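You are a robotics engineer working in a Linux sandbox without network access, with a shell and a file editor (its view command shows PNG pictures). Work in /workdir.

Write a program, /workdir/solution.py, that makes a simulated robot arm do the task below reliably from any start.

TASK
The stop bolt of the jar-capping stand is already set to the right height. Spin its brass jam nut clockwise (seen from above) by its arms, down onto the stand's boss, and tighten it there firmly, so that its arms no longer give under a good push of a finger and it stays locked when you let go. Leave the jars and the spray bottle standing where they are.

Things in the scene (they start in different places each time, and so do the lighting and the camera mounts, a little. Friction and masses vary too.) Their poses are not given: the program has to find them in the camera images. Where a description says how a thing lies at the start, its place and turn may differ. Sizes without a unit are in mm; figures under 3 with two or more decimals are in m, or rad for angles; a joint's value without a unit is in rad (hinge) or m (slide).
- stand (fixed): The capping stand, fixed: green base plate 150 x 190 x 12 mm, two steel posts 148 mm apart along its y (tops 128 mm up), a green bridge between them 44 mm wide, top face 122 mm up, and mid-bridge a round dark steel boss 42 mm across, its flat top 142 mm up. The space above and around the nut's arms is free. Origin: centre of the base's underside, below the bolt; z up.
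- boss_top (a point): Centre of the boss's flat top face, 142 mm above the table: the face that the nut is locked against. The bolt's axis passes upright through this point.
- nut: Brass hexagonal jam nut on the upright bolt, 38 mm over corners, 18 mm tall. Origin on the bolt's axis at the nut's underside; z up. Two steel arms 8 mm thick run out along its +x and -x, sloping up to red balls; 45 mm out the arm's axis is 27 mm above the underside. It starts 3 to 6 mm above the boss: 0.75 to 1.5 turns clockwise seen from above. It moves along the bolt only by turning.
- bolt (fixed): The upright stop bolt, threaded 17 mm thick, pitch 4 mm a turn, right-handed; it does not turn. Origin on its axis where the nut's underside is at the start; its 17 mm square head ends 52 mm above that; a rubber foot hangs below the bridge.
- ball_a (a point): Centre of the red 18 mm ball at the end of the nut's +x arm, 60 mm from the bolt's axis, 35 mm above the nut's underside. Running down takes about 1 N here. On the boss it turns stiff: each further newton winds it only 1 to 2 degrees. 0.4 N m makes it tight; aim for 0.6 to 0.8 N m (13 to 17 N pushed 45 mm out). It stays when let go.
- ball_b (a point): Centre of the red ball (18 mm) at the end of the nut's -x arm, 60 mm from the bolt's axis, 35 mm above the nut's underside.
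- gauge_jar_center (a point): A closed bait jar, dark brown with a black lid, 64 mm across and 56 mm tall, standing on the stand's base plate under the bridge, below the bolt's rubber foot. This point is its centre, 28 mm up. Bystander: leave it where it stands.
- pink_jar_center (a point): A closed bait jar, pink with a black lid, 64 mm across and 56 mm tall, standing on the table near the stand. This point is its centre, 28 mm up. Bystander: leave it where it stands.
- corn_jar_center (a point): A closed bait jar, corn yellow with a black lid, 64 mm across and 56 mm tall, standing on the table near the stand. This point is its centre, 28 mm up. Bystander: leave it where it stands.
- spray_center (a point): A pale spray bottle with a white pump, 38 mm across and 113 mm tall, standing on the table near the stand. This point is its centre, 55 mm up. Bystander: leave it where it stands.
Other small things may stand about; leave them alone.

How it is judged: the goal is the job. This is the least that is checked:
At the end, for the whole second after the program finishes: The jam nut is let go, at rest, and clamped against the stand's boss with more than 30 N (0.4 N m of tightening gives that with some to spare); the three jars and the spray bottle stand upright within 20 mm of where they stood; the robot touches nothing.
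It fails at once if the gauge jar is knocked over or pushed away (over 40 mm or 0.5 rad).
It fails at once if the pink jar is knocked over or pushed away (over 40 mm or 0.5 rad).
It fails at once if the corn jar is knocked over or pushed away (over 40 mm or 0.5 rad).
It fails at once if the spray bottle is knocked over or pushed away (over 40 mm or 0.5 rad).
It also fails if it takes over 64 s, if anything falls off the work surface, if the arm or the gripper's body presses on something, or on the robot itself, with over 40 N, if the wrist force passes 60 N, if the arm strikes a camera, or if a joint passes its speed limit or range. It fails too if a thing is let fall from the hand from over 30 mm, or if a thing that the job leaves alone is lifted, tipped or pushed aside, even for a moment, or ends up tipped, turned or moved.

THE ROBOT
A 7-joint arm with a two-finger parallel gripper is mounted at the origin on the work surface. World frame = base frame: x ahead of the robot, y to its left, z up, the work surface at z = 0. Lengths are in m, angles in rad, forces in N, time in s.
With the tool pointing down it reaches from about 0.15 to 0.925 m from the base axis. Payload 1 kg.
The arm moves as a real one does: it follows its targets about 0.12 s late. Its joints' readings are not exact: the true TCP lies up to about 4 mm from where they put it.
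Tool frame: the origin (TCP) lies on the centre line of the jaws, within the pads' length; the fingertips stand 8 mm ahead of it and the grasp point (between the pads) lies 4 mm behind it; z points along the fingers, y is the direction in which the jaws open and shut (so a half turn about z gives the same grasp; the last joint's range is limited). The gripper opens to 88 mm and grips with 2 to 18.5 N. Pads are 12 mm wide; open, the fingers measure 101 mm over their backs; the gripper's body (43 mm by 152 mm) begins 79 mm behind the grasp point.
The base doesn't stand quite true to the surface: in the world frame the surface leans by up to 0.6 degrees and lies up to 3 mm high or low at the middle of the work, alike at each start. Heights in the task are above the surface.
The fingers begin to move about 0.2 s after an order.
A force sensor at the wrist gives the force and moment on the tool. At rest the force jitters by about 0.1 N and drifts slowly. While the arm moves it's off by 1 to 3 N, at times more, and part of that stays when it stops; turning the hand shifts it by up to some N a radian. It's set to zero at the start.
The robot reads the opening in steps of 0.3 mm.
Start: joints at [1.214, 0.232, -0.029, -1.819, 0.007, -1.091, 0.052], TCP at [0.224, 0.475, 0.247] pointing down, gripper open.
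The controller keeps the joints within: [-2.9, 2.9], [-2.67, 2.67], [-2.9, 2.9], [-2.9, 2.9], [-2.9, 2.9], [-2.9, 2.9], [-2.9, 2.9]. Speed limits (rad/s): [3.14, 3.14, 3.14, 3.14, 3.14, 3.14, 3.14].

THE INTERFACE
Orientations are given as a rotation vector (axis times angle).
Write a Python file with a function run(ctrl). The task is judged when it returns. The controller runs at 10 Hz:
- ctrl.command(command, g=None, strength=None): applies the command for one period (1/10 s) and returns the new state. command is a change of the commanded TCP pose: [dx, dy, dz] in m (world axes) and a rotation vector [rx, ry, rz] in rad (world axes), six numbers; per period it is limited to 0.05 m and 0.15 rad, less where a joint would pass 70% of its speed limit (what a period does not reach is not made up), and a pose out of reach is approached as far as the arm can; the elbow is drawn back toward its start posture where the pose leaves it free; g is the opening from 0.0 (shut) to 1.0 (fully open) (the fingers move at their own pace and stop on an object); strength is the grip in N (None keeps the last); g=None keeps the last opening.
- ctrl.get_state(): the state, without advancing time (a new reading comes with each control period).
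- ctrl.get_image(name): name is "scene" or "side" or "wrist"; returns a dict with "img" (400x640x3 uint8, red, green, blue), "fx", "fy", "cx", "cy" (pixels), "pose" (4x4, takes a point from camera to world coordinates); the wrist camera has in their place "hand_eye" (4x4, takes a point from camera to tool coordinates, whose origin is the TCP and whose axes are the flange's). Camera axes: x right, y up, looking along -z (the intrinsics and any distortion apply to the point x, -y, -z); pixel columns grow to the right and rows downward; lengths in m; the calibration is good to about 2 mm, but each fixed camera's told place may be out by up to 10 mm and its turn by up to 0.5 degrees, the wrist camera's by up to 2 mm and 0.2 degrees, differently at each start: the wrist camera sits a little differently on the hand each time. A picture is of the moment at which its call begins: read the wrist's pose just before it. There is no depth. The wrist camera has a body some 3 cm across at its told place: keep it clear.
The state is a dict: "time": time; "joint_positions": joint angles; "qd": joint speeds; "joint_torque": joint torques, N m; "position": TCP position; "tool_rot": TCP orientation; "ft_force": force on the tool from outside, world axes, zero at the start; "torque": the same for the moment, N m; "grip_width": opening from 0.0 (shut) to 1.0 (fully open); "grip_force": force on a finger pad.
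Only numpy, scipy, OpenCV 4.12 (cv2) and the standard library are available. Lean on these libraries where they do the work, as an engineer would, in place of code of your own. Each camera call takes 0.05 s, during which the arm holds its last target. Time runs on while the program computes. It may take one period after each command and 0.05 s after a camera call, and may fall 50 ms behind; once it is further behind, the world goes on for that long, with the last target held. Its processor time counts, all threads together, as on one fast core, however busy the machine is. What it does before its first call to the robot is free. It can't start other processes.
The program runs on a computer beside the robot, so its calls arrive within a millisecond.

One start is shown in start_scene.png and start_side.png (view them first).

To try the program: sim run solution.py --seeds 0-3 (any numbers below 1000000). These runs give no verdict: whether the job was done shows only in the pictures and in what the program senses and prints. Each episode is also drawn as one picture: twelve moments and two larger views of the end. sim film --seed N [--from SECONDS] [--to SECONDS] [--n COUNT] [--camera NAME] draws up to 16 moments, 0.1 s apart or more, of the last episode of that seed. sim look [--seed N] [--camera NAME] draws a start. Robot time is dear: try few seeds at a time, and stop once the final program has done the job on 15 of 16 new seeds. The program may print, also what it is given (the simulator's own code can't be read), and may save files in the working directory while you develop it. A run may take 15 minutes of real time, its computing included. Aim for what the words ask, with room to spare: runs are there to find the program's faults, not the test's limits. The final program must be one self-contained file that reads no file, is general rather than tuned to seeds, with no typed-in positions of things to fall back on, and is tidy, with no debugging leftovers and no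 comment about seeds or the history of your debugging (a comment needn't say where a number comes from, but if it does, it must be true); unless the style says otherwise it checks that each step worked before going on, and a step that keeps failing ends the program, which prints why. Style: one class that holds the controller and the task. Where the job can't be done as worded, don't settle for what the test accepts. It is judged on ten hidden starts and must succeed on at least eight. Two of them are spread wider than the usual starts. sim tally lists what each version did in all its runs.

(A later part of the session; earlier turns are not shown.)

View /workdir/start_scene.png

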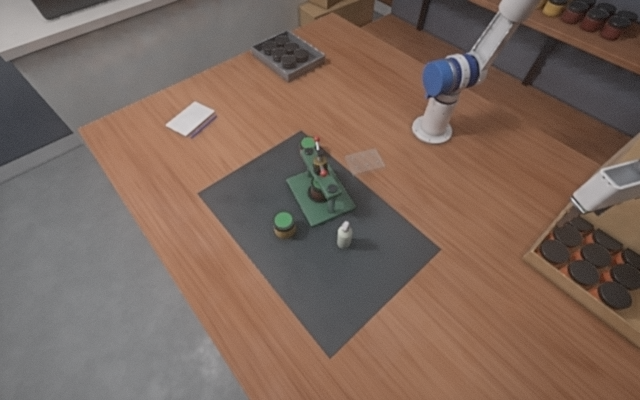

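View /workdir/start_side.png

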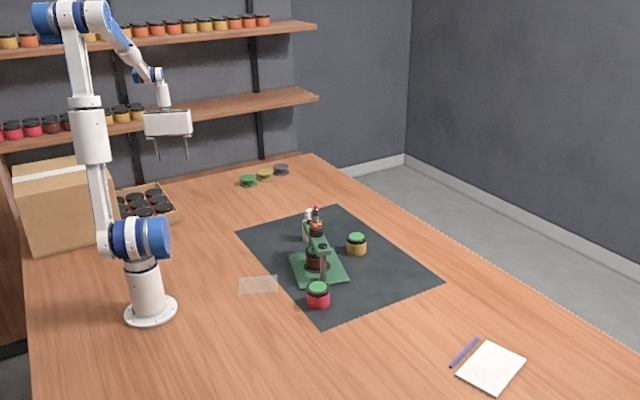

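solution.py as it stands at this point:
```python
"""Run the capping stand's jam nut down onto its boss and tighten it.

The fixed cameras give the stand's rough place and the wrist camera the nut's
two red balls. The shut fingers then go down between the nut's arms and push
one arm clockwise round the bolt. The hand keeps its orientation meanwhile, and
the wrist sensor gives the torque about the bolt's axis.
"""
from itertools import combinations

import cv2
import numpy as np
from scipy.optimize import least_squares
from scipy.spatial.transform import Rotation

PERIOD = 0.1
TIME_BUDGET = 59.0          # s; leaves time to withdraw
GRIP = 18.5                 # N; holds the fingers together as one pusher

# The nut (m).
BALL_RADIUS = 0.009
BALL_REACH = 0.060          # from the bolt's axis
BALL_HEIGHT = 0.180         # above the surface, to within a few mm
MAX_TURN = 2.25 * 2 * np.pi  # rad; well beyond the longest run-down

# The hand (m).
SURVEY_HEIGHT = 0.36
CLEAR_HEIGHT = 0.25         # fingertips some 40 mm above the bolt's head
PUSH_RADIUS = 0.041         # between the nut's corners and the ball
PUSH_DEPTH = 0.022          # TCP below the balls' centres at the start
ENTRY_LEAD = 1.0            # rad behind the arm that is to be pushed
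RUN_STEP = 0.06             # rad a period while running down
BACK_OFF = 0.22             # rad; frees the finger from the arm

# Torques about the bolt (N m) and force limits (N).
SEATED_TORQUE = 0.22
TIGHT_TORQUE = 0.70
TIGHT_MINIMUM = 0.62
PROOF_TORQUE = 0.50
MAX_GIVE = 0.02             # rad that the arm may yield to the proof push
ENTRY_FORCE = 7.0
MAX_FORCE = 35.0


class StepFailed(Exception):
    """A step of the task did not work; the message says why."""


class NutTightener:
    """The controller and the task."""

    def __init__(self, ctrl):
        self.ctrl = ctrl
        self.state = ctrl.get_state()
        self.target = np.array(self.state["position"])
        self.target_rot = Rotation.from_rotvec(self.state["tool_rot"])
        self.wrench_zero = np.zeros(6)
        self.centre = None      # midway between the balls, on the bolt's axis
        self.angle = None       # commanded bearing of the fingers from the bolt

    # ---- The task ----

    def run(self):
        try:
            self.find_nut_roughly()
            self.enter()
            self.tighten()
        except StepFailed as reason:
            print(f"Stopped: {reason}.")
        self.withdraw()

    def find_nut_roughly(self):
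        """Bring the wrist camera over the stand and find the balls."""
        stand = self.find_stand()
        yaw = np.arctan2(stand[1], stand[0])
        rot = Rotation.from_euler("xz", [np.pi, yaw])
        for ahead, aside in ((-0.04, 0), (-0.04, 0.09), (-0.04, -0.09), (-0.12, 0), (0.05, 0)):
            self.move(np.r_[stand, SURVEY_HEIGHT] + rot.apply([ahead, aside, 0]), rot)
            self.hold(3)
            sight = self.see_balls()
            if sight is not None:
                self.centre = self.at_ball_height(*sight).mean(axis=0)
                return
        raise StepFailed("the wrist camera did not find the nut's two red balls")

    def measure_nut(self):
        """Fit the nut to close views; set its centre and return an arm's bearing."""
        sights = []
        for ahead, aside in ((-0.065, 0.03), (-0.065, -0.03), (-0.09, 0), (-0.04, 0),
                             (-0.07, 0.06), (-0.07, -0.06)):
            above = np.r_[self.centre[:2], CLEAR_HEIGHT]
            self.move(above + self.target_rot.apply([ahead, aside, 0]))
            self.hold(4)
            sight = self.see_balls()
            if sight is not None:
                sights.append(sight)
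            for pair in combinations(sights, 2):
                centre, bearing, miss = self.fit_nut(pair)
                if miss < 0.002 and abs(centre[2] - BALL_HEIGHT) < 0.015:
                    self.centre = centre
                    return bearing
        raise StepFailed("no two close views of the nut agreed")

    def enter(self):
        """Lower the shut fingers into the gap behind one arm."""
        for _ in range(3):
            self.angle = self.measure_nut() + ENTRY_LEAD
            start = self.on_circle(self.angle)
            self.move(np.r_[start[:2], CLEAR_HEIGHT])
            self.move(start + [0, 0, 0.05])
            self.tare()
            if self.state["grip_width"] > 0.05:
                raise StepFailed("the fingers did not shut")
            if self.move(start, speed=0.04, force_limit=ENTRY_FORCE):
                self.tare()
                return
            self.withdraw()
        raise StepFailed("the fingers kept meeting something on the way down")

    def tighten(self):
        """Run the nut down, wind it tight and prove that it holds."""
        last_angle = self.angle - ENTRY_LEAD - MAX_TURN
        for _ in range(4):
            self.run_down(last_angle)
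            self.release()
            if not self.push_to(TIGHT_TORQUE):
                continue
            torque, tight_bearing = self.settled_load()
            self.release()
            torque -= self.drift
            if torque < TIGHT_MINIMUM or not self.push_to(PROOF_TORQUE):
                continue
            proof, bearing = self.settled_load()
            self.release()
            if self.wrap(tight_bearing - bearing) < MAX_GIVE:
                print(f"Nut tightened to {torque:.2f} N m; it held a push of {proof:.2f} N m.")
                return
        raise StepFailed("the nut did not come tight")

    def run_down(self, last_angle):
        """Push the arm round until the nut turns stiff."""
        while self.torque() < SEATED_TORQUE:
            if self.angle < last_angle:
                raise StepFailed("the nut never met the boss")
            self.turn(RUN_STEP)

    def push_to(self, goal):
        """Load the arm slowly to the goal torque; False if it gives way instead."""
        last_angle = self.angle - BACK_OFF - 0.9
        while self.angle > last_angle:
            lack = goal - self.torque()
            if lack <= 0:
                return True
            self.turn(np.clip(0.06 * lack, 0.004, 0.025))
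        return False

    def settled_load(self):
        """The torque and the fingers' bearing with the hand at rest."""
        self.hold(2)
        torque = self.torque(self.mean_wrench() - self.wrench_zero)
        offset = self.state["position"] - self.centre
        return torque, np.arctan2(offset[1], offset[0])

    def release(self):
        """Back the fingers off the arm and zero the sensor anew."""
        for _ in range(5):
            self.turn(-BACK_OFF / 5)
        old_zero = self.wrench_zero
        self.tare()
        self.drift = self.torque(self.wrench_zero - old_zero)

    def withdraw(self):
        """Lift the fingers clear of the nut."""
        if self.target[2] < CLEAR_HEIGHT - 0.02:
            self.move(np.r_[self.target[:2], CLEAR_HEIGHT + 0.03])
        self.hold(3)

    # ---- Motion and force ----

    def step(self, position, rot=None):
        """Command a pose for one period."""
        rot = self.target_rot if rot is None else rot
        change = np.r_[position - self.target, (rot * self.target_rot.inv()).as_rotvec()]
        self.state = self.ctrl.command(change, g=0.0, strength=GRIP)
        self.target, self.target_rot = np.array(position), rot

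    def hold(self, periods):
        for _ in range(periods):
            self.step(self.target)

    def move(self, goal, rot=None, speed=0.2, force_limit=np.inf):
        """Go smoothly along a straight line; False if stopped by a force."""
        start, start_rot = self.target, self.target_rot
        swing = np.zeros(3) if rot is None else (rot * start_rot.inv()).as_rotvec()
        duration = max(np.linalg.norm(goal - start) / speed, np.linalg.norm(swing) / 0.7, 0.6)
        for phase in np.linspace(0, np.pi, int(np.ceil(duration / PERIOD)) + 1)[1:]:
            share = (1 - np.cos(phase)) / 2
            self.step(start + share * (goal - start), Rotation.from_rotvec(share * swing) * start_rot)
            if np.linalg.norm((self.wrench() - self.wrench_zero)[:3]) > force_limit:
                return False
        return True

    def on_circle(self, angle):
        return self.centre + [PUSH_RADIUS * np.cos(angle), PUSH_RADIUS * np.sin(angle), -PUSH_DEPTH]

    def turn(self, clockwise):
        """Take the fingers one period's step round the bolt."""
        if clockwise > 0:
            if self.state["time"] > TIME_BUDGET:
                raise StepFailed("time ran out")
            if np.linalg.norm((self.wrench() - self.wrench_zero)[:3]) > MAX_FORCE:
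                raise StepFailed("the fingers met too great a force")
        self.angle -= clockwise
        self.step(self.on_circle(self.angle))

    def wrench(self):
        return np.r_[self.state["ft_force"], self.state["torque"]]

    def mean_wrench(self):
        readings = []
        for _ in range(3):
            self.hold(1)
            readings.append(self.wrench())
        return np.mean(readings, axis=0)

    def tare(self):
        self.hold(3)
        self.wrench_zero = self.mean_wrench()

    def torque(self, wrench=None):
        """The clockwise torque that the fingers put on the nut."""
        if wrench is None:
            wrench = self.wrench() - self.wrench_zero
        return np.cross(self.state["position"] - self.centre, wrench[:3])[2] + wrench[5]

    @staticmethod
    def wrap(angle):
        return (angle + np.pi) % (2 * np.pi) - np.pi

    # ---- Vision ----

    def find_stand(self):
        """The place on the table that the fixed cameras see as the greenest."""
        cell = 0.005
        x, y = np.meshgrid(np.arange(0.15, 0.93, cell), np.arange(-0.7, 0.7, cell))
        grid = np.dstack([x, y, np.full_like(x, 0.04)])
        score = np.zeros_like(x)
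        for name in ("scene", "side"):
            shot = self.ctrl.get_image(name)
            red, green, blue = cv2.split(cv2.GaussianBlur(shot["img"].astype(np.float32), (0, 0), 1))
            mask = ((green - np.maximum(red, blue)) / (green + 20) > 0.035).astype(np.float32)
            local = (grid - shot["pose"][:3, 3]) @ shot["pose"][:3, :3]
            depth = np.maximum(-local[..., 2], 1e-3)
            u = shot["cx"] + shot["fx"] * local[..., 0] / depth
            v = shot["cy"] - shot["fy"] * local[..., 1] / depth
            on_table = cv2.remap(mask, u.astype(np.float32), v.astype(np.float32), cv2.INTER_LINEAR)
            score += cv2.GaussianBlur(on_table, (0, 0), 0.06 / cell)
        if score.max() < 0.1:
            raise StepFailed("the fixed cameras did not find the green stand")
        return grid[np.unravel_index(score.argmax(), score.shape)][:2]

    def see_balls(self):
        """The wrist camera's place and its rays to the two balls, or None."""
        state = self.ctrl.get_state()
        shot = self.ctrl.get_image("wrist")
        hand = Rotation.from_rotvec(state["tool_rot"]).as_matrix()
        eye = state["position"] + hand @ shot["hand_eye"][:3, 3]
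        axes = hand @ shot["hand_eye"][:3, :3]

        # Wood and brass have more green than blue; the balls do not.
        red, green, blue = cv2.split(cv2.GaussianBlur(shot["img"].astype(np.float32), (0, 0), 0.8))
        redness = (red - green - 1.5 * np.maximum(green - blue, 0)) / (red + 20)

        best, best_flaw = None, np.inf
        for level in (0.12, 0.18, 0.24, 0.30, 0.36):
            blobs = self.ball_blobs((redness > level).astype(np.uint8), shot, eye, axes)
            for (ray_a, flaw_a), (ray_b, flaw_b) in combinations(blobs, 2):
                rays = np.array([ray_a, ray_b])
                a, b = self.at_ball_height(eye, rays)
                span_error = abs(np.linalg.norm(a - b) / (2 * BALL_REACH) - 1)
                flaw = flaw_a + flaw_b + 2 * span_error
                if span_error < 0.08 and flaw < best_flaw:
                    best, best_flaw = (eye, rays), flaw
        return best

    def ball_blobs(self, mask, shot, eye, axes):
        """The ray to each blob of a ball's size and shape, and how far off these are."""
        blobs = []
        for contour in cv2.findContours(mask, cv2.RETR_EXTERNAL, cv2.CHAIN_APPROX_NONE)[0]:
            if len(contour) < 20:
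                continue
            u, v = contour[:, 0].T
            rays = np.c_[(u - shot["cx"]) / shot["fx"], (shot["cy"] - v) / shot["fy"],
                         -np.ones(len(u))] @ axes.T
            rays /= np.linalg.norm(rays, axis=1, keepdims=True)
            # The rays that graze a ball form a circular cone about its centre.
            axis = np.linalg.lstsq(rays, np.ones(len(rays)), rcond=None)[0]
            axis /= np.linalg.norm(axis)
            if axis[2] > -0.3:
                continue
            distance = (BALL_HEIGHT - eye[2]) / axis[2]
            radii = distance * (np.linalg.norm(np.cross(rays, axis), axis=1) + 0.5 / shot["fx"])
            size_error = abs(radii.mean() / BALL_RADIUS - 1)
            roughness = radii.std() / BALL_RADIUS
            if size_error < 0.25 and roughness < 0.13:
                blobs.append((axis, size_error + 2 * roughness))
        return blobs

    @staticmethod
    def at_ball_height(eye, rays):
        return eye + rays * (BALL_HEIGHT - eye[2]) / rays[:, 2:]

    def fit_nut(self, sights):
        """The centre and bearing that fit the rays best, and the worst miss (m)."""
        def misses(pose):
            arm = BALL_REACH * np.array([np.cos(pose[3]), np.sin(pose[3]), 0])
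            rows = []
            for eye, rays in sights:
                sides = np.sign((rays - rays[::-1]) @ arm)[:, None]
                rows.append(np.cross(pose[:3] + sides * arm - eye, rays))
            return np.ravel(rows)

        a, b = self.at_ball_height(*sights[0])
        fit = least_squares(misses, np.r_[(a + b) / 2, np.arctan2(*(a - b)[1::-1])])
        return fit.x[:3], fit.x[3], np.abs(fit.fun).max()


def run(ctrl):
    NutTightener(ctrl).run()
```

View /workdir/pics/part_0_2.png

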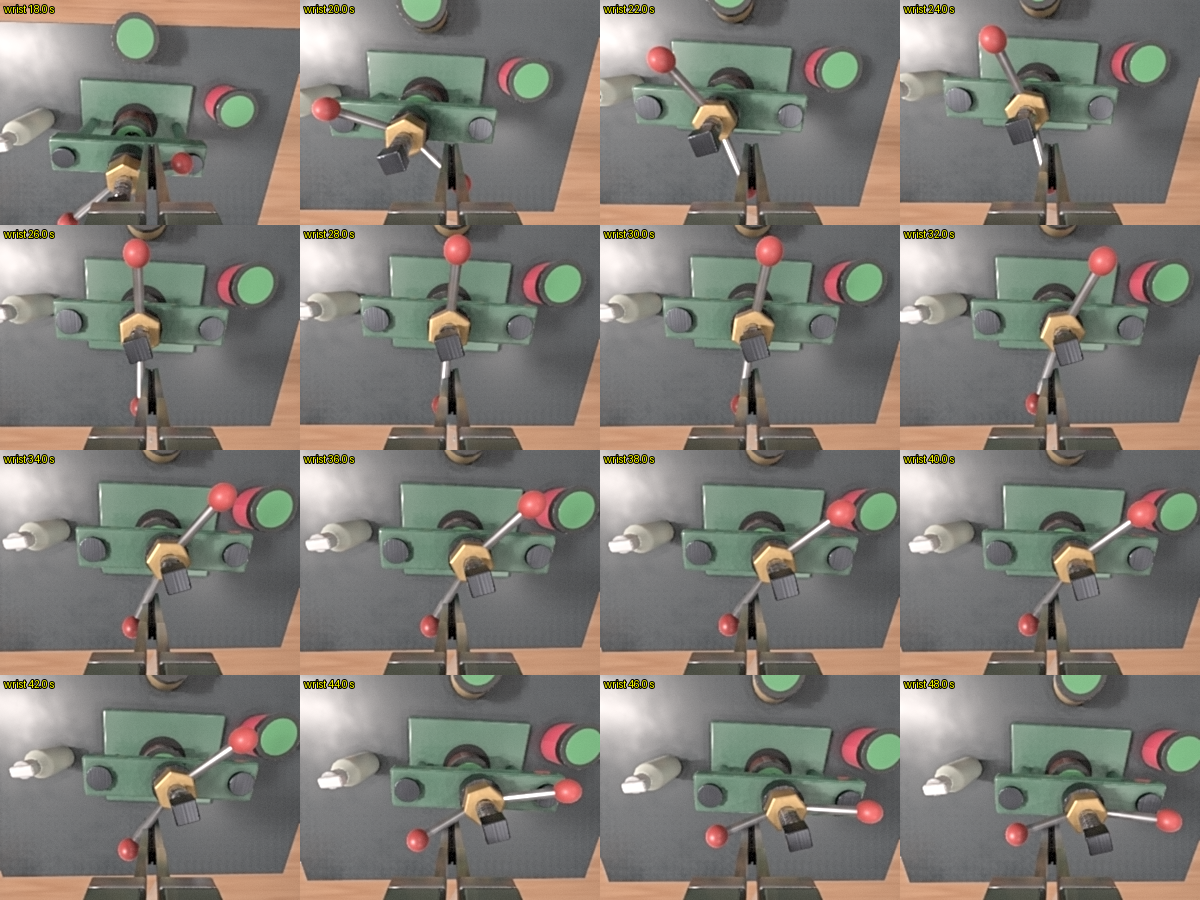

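```bash
cd /workdir; python3 - <<'E'
src=open('solution.py').read()
vision=src[src.index('    # ---- Vision ----'):]
head='''"""Run the capping stand's jam nut down onto its boss and tighten it.

The fixed cameras give the stand's rough place, the wrist camera the nut's two
red balls. The shut fingers push one arm round the bolt until the nut seats.
Then the open fingers straddle the bolt and push both arms as the wrist turns,
so that the wrist sensor reads the tightening torque with little side load.
A last, lighter push proves that the arms no longer give.
"""
from itertools import combinations

import cv2
import numpy as np
from scipy.optimize import least_squares
from scipy.spatial.transform import Rotation

PERIOD = 0.1                # s
TIME_BUDGET = 58.0          # s; leaves time to withdraw
GRIP = 18.5                 # N

# The nut (m).
BALL_RADIUS = 0.009
BALL_REACH = 0.060          # from the bolt's axis
BALL_HEIGHT = 0.180         # above the surface, to within a few mm

# The hand (m).
SURVEY_HEIGHT = 0.36
CLEAR_HEIGHT = 0.25         # fingertips some 40 mm above the bolt's head
PUSH_DEPTH = 0.022          # TCP below the balls' centres
PUSH_RADIUS = 0.041         # shut fingers: between the nut's corners and a ball
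STRADDLE = 0.076 / 0.088    # opening that puts each finger just inside a ball

# Turning (rad).
ENTRY_LEAD = 0.75           # fingers go down this far behind an arm
RUN_STEP = 0.09             # per period, running down
RUN_LIMIT = 4.5 * np.pi     # well beyond the longest run-down
WIND_STEP = 0.04            # per period at most, tightening
PROOF_STEP = 0.01           # per period at most, proving
WRIST_SWING = 2.65          # usable either side of the last joint's middle
MAX_GIVE = 0.05             # between the tightening push and the proof push

# Torques about the bolt (N m) and force limits (N).
FREE_TORQUE = 0.08
SEATED_TORQUE = 0.18
PROOF_TORQUE = 0.50
TIGHT_MINIMUM = 0.62
TIGHT_TORQUE = 0.71
ENTRY_FORCE = 7.0
MAX_FORCE = 25.0


class StepFailed(Exception):
    """A step of the task did not work; the message says why."""


class NutTightener:
    """The controller and the task."""

    def __init__(self, ctrl):
        self.ctrl = ctrl
        self.state = ctrl.get_state()
        self.target = np.array(self.state["position"])
        self.target_rot = Rotation.from_rotvec(self.state["tool_rot"])
        self.yaw = self.measured_yaw()  # commanded, not wrapped
        self.middle_yaw = self.yaw      # has the last joint near its middle
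        self.straddling = False         # fingers open either side of the bolt
        self.engaged = False            # fingers down between the nut's arms
        self.centre = None              # on the bolt's axis, level with the balls
        self.wrench_zero = np.zeros(6)

    # ---- The task ----

    def run(self):
        try:
            self.find_nut()
            self.run_down()
            self.tighten()
        except StepFailed as reason:
            print(f"Stopped: {reason}.")
        self.withdraw()
        self.hold(3)

    def find_nut(self):
        """Bring the wrist camera over the stand and find the balls."""
        stand = np.r_[self.find_stand(), SURVEY_HEIGHT]
        self.middle_yaw = np.arctan2(stand[1], stand[0])
        rot = self.pointing_down(self.middle_yaw)
        for ahead, aside in ((-0.04, 0), (-0.04, 0.09), (-0.04, -0.09), (-0.12, 0), (0.05, 0)):
            self.move(stand + rot.apply([ahead, aside, 0]), self.middle_yaw)
            self.hold(3)
            sight = self.see_balls()
            if sight is not None:
                self.centre = self.at_ball_height(*sight).mean(axis=0)
                return
        raise StepFailed("the wrist camera did not find the nut's two red balls")

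    def measure_nut(self):
        """Fit the nut to close views; set its centre and return an arm's bearing."""
        above = np.r_[self.centre[:2], CLEAR_HEIGHT]
        sights = []
        for ahead, aside in ((-0.065, 0.03), (-0.065, -0.03), (-0.09, 0), (-0.04, 0),
                             (-0.07, 0.06), (-0.07, -0.06)):
            self.check_time()
            self.move(above + self.target_rot.apply([ahead, aside, 0]))
            self.hold(4)
            sight = self.see_balls()
            if sight is None:
                continue
            for earlier in sights:
                centre, bearing, miss = self.fit_nut([earlier, sight])
                if miss < 0.002 and abs(centre[2] - BALL_HEIGHT) < 0.015:
                    self.centre = centre
                    return bearing
            sights.append(sight)
        raise StepFailed("no two close views of the nut agreed")

    def enter(self, straddle):
        """Lower the fingers behind the nut's arms: shut behind one, or open behind both."""
        self.straddling = straddle
        for _ in range(3):
            bearing = self.measure_nut() + ENTRY_LEAD
            goal, yaw = self.centre - [0, 0, PUSH_DEPTH], self.yaw
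            if straddle:
                # Of the yaws that fit, take the one with most clockwise travel left.
                highest = self.middle_yaw + WRIST_SWING
                yaw = highest - (highest - bearing - np.pi / 2) % np.pi
            else:
                goal += PUSH_RADIUS * np.array([np.cos(bearing), np.sin(bearing), 0])
            self.move(np.r_[goal[:2], CLEAR_HEIGHT - 0.02], yaw)
            self.tare()
            self.check_hand()
            if self.move(goal, speed=0.05, force_limit=ENTRY_FORCE):
                self.engaged = True
                self.tare()
                return
            self.withdraw()
        raise StepFailed("the fingers kept meeting something on the way down")

    def run_down(self):
        """Push one arm round the bolt until the nut turns stiff."""
        self.enter(straddle=False)
        stiff_periods = 0
        for _ in range(int(RUN_LIMIT / RUN_STEP)):
            self.push(RUN_STEP)
            stiff_periods = stiff_periods + 1 if self.torque() > SEATED_TORQUE else 0
            if stiff_periods == 3:
                self.withdraw()
                return
        raise StepFailed("the nut never met the boss")

    def tighten(self):
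        """Wind the nut tight, taking a new hold whenever the wrist runs out of travel."""
        for _ in range(4):
            if not self.engaged:
                self.enter(straddle=True)
            if not self.wind_to(TIGHT_TORQUE, WIND_STEP):
                self.withdraw()
                continue
            tight, tight_yaw = self.read_and_release()
            if tight < TIGHT_MINIMUM or not self.wind_to(PROOF_TORQUE, PROOF_STEP):
                continue
            proof, proof_yaw = self.read_and_release()
            if abs(self.wrap(tight_yaw - proof_yaw)) < MAX_GIVE:
                print(f"Nut tightened to {tight:.2f} N m; it held a push of {proof:.2f} N m.")
                return
        raise StepFailed("the nut did not come tight and stay so")

    def wind_to(self, goal, max_step):
        """Turn the wrist up to the goal torque; False if its travel ends first."""
        while self.torque() < goal:
            if self.yaw < self.middle_yaw - WRIST_SWING:
                return False
            self.push(max_step * np.clip((goal - self.torque()) / 0.25, 0.3, 1))
        return True

    def read_and_release(self):
        """Let go; return the torque that was on the nut and the hand's yaw under it."""
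        loaded, yaw = self.mean_wrench(), self.measured_yaw()
        self.back_off()
        self.hold(2)
        if abs(self.torque()) > 2 * FREE_TORQUE:
            raise StepFailed("the fingers did not come free of the arms")
        self.wrench_zero = self.mean_wrench()
        return self.torque(loaded), yaw

    def back_off(self):
        """Turn back until the fingers no longer press on an arm."""
        for _ in range(12):
            self.turn(-0.04 if self.straddling else -0.07)
            if self.torque() < FREE_TORQUE:
                break
        self.turn(-0.02)

    def withdraw(self):
        """Unload the fingers and lift them clear of the nut."""
        if self.engaged:
            self.back_off()
            self.engaged = False
        if self.target[2] < CLEAR_HEIGHT - 0.01:
            self.move(np.r_[self.target[:2], CLEAR_HEIGHT], speed=0.1)

    # ---- Motion and force ----

    @staticmethod
    def pointing_down(yaw):
        return Rotation.from_euler("xz", [np.pi, yaw])

    @staticmethod
    def wrap(angle):
        return (angle + np.pi) % (2 * np.pi) - np.pi

    def measured_yaw(self):
        x_axis = Rotation.from_rotvec(self.state["tool_rot"]).apply([1, 0, 0])
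        return np.arctan2(x_axis[1], x_axis[0])

    def opening(self):
        return STRADDLE if self.straddling else 0.0

    def step(self, position, yaw):
        """Command a pose for one period."""
        rot = self.pointing_down(yaw)
        change = np.r_[position - self.target, (rot * self.target_rot.inv()).as_rotvec()]
        self.state = self.ctrl.command(change, g=self.opening(), strength=GRIP)
        self.target, self.target_rot, self.yaw = position, rot, yaw

    def hold(self, periods):
        for _ in range(periods):
            self.step(self.target, self.yaw)

    def move(self, goal, yaw=None, speed=0.2, force_limit=np.inf):
        """Go smoothly along a straight line; False if stopped by a force."""
        start, start_yaw = self.target, self.yaw
        swing = 0.0 if yaw is None else yaw - start_yaw
        duration = max(np.linalg.norm(goal - start) / speed, abs(swing) / 0.85, 0.7)
        for phase in np.linspace(0, np.pi, int(np.ceil(duration / PERIOD)) + 1)[1:]:
            share = (1 - np.cos(phase)) / 2
            self.step(start + share * (goal - start), start_yaw + share * swing)
            if self.force() > force_limit:
                return False
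        return True

    def turn(self, clockwise):
        """One period's step about the bolt; the hand turns only when it straddles it."""
        arm = Rotation.from_euler("z", -clockwise).apply(self.target - self.centre)
        self.step(self.centre + arm, self.yaw - clockwise if self.straddling else self.yaw)

    def push(self, clockwise):
        """A step against the nut's arms, if time and force allow it."""
        self.check_time()
        if self.force() > MAX_FORCE:
            raise StepFailed("the fingers met too great a force")
        self.turn(clockwise)

    def check_time(self):
        if self.state["time"] > TIME_BUDGET:
            raise StepFailed("time ran out")

    def check_hand(self):
        if (np.linalg.norm(self.state["position"] - self.target) > 0.005
                or abs(self.wrap(self.measured_yaw() - self.yaw)) > 0.1):
            raise StepFailed("the hand did not reach its place above the nut")
        if abs(self.state["grip_width"] - self.opening()) > 0.05:
            raise StepFailed("the fingers did not reach their opening")

    def wrench(self):
        return np.r_[self.state["ft_force"], self.state["torque"]]

    def mean_wrench(self):
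        readings = []
        for _ in range(3):
            self.hold(1)
            readings.append(self.wrench())
        return np.mean(readings, axis=0)

    def tare(self):
        self.hold(2)
        self.wrench_zero = self.mean_wrench()

    def force(self):
        return np.linalg.norm((self.wrench() - self.wrench_zero)[:3])

    def torque(self, reading=None):
        """The clockwise torque that the fingers put on the nut."""
        load = (self.wrench() if reading is None else reading) - self.wrench_zero
        return np.cross(self.state["position"] - self.centre, load[:3])[2] + load[5]

'''
open('solution.py','w').write(head+vision)
E
sed -i 's/st,t.angle,/st,t.yaw,/' tail.py
cat > plot.py <<'E'
import pickle,sys,numpy as np
from scipy.spatial.transform import Rotation as R
log,_=pickle.load(open(sys.argv[1],'rb'))
for i,(s,a,c,z,tg) in enumerate(log):
    if c is None: continue
    w=np.r_[s['ft_force'],s['torque']]-z; r=s['position']-c; x=R.from_rotvec(s['tool_rot']).apply([1,0,0]); y=np.arctan2(x[1],x[0]); y=a+(y-a+np.pi)%(2*np.pi)-np.pi
    tq=np.cross(r,w[:3])[2]+w[5]
    if i%int(sys.argv[2]) or not float(sys.argv[3])<s['time']<float(sys.argv[4]): continue
    print(f"{s['time']:.1f} cmd {a:.3f} yaw {y:.3f} j7 {s['joint_positions'][6]:.2f} r {(r*1e3).round(1)} F {w[:3].round(1)} tq {tq:.3f} gw {s['grip_width']:.3f}")
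E
cat solution.py tail.py > dev.py; sim run dev.py --seeds 1-2
```

```text
seed 1: ran (43.1 s)
  peaks (forces smoothed over 0.04 s; joint_speed as a share of its limit): {'wrist_N': 13.27, 'joint_speed': 0.45}
  printed:
    fit [0.4579 0.2391 0.1839] -3.028 0.48
    fit [0.4579 0.2392 0.1778] -2.88 0.48
    Nut tightened to 0.71 N m; it held a push of 0.73 N m.
    end 38.35
    fit [0.4588 0.2381 0.1771] -0.81 0.44
    centre shift mm [ 0.94 -1.19 -0.71]
    log_457_239.pkl
seed 2: ran (38.85 s)
  peaks (forces smoothed over 0.04 s; joint_speed as a share of its limit): {'wrist_N': 8.1, 'joint_speed': 0.21}
  printed:
    fit [ 0.6072 -0.0293  0.1787] -2.849 0.61
    fit [ 0.6073 -0.0294  0.175 ] -2.703 0.54
    Nut tightened to 0.71 N m; it held a push of 0.71 N m.
    end 35.25
    fit [ 0.6077 -0.0253  0.1743] 2.541 0.49
    centre shift mm [ 0.42  4.05 -0.68]
    log_607_-29.pkl
seed 1 drawn, picture: /workdir/pics/film_7_1.png
seed 2 drawn, picture: /workdir/pics/film_7_2.png
2 run
```

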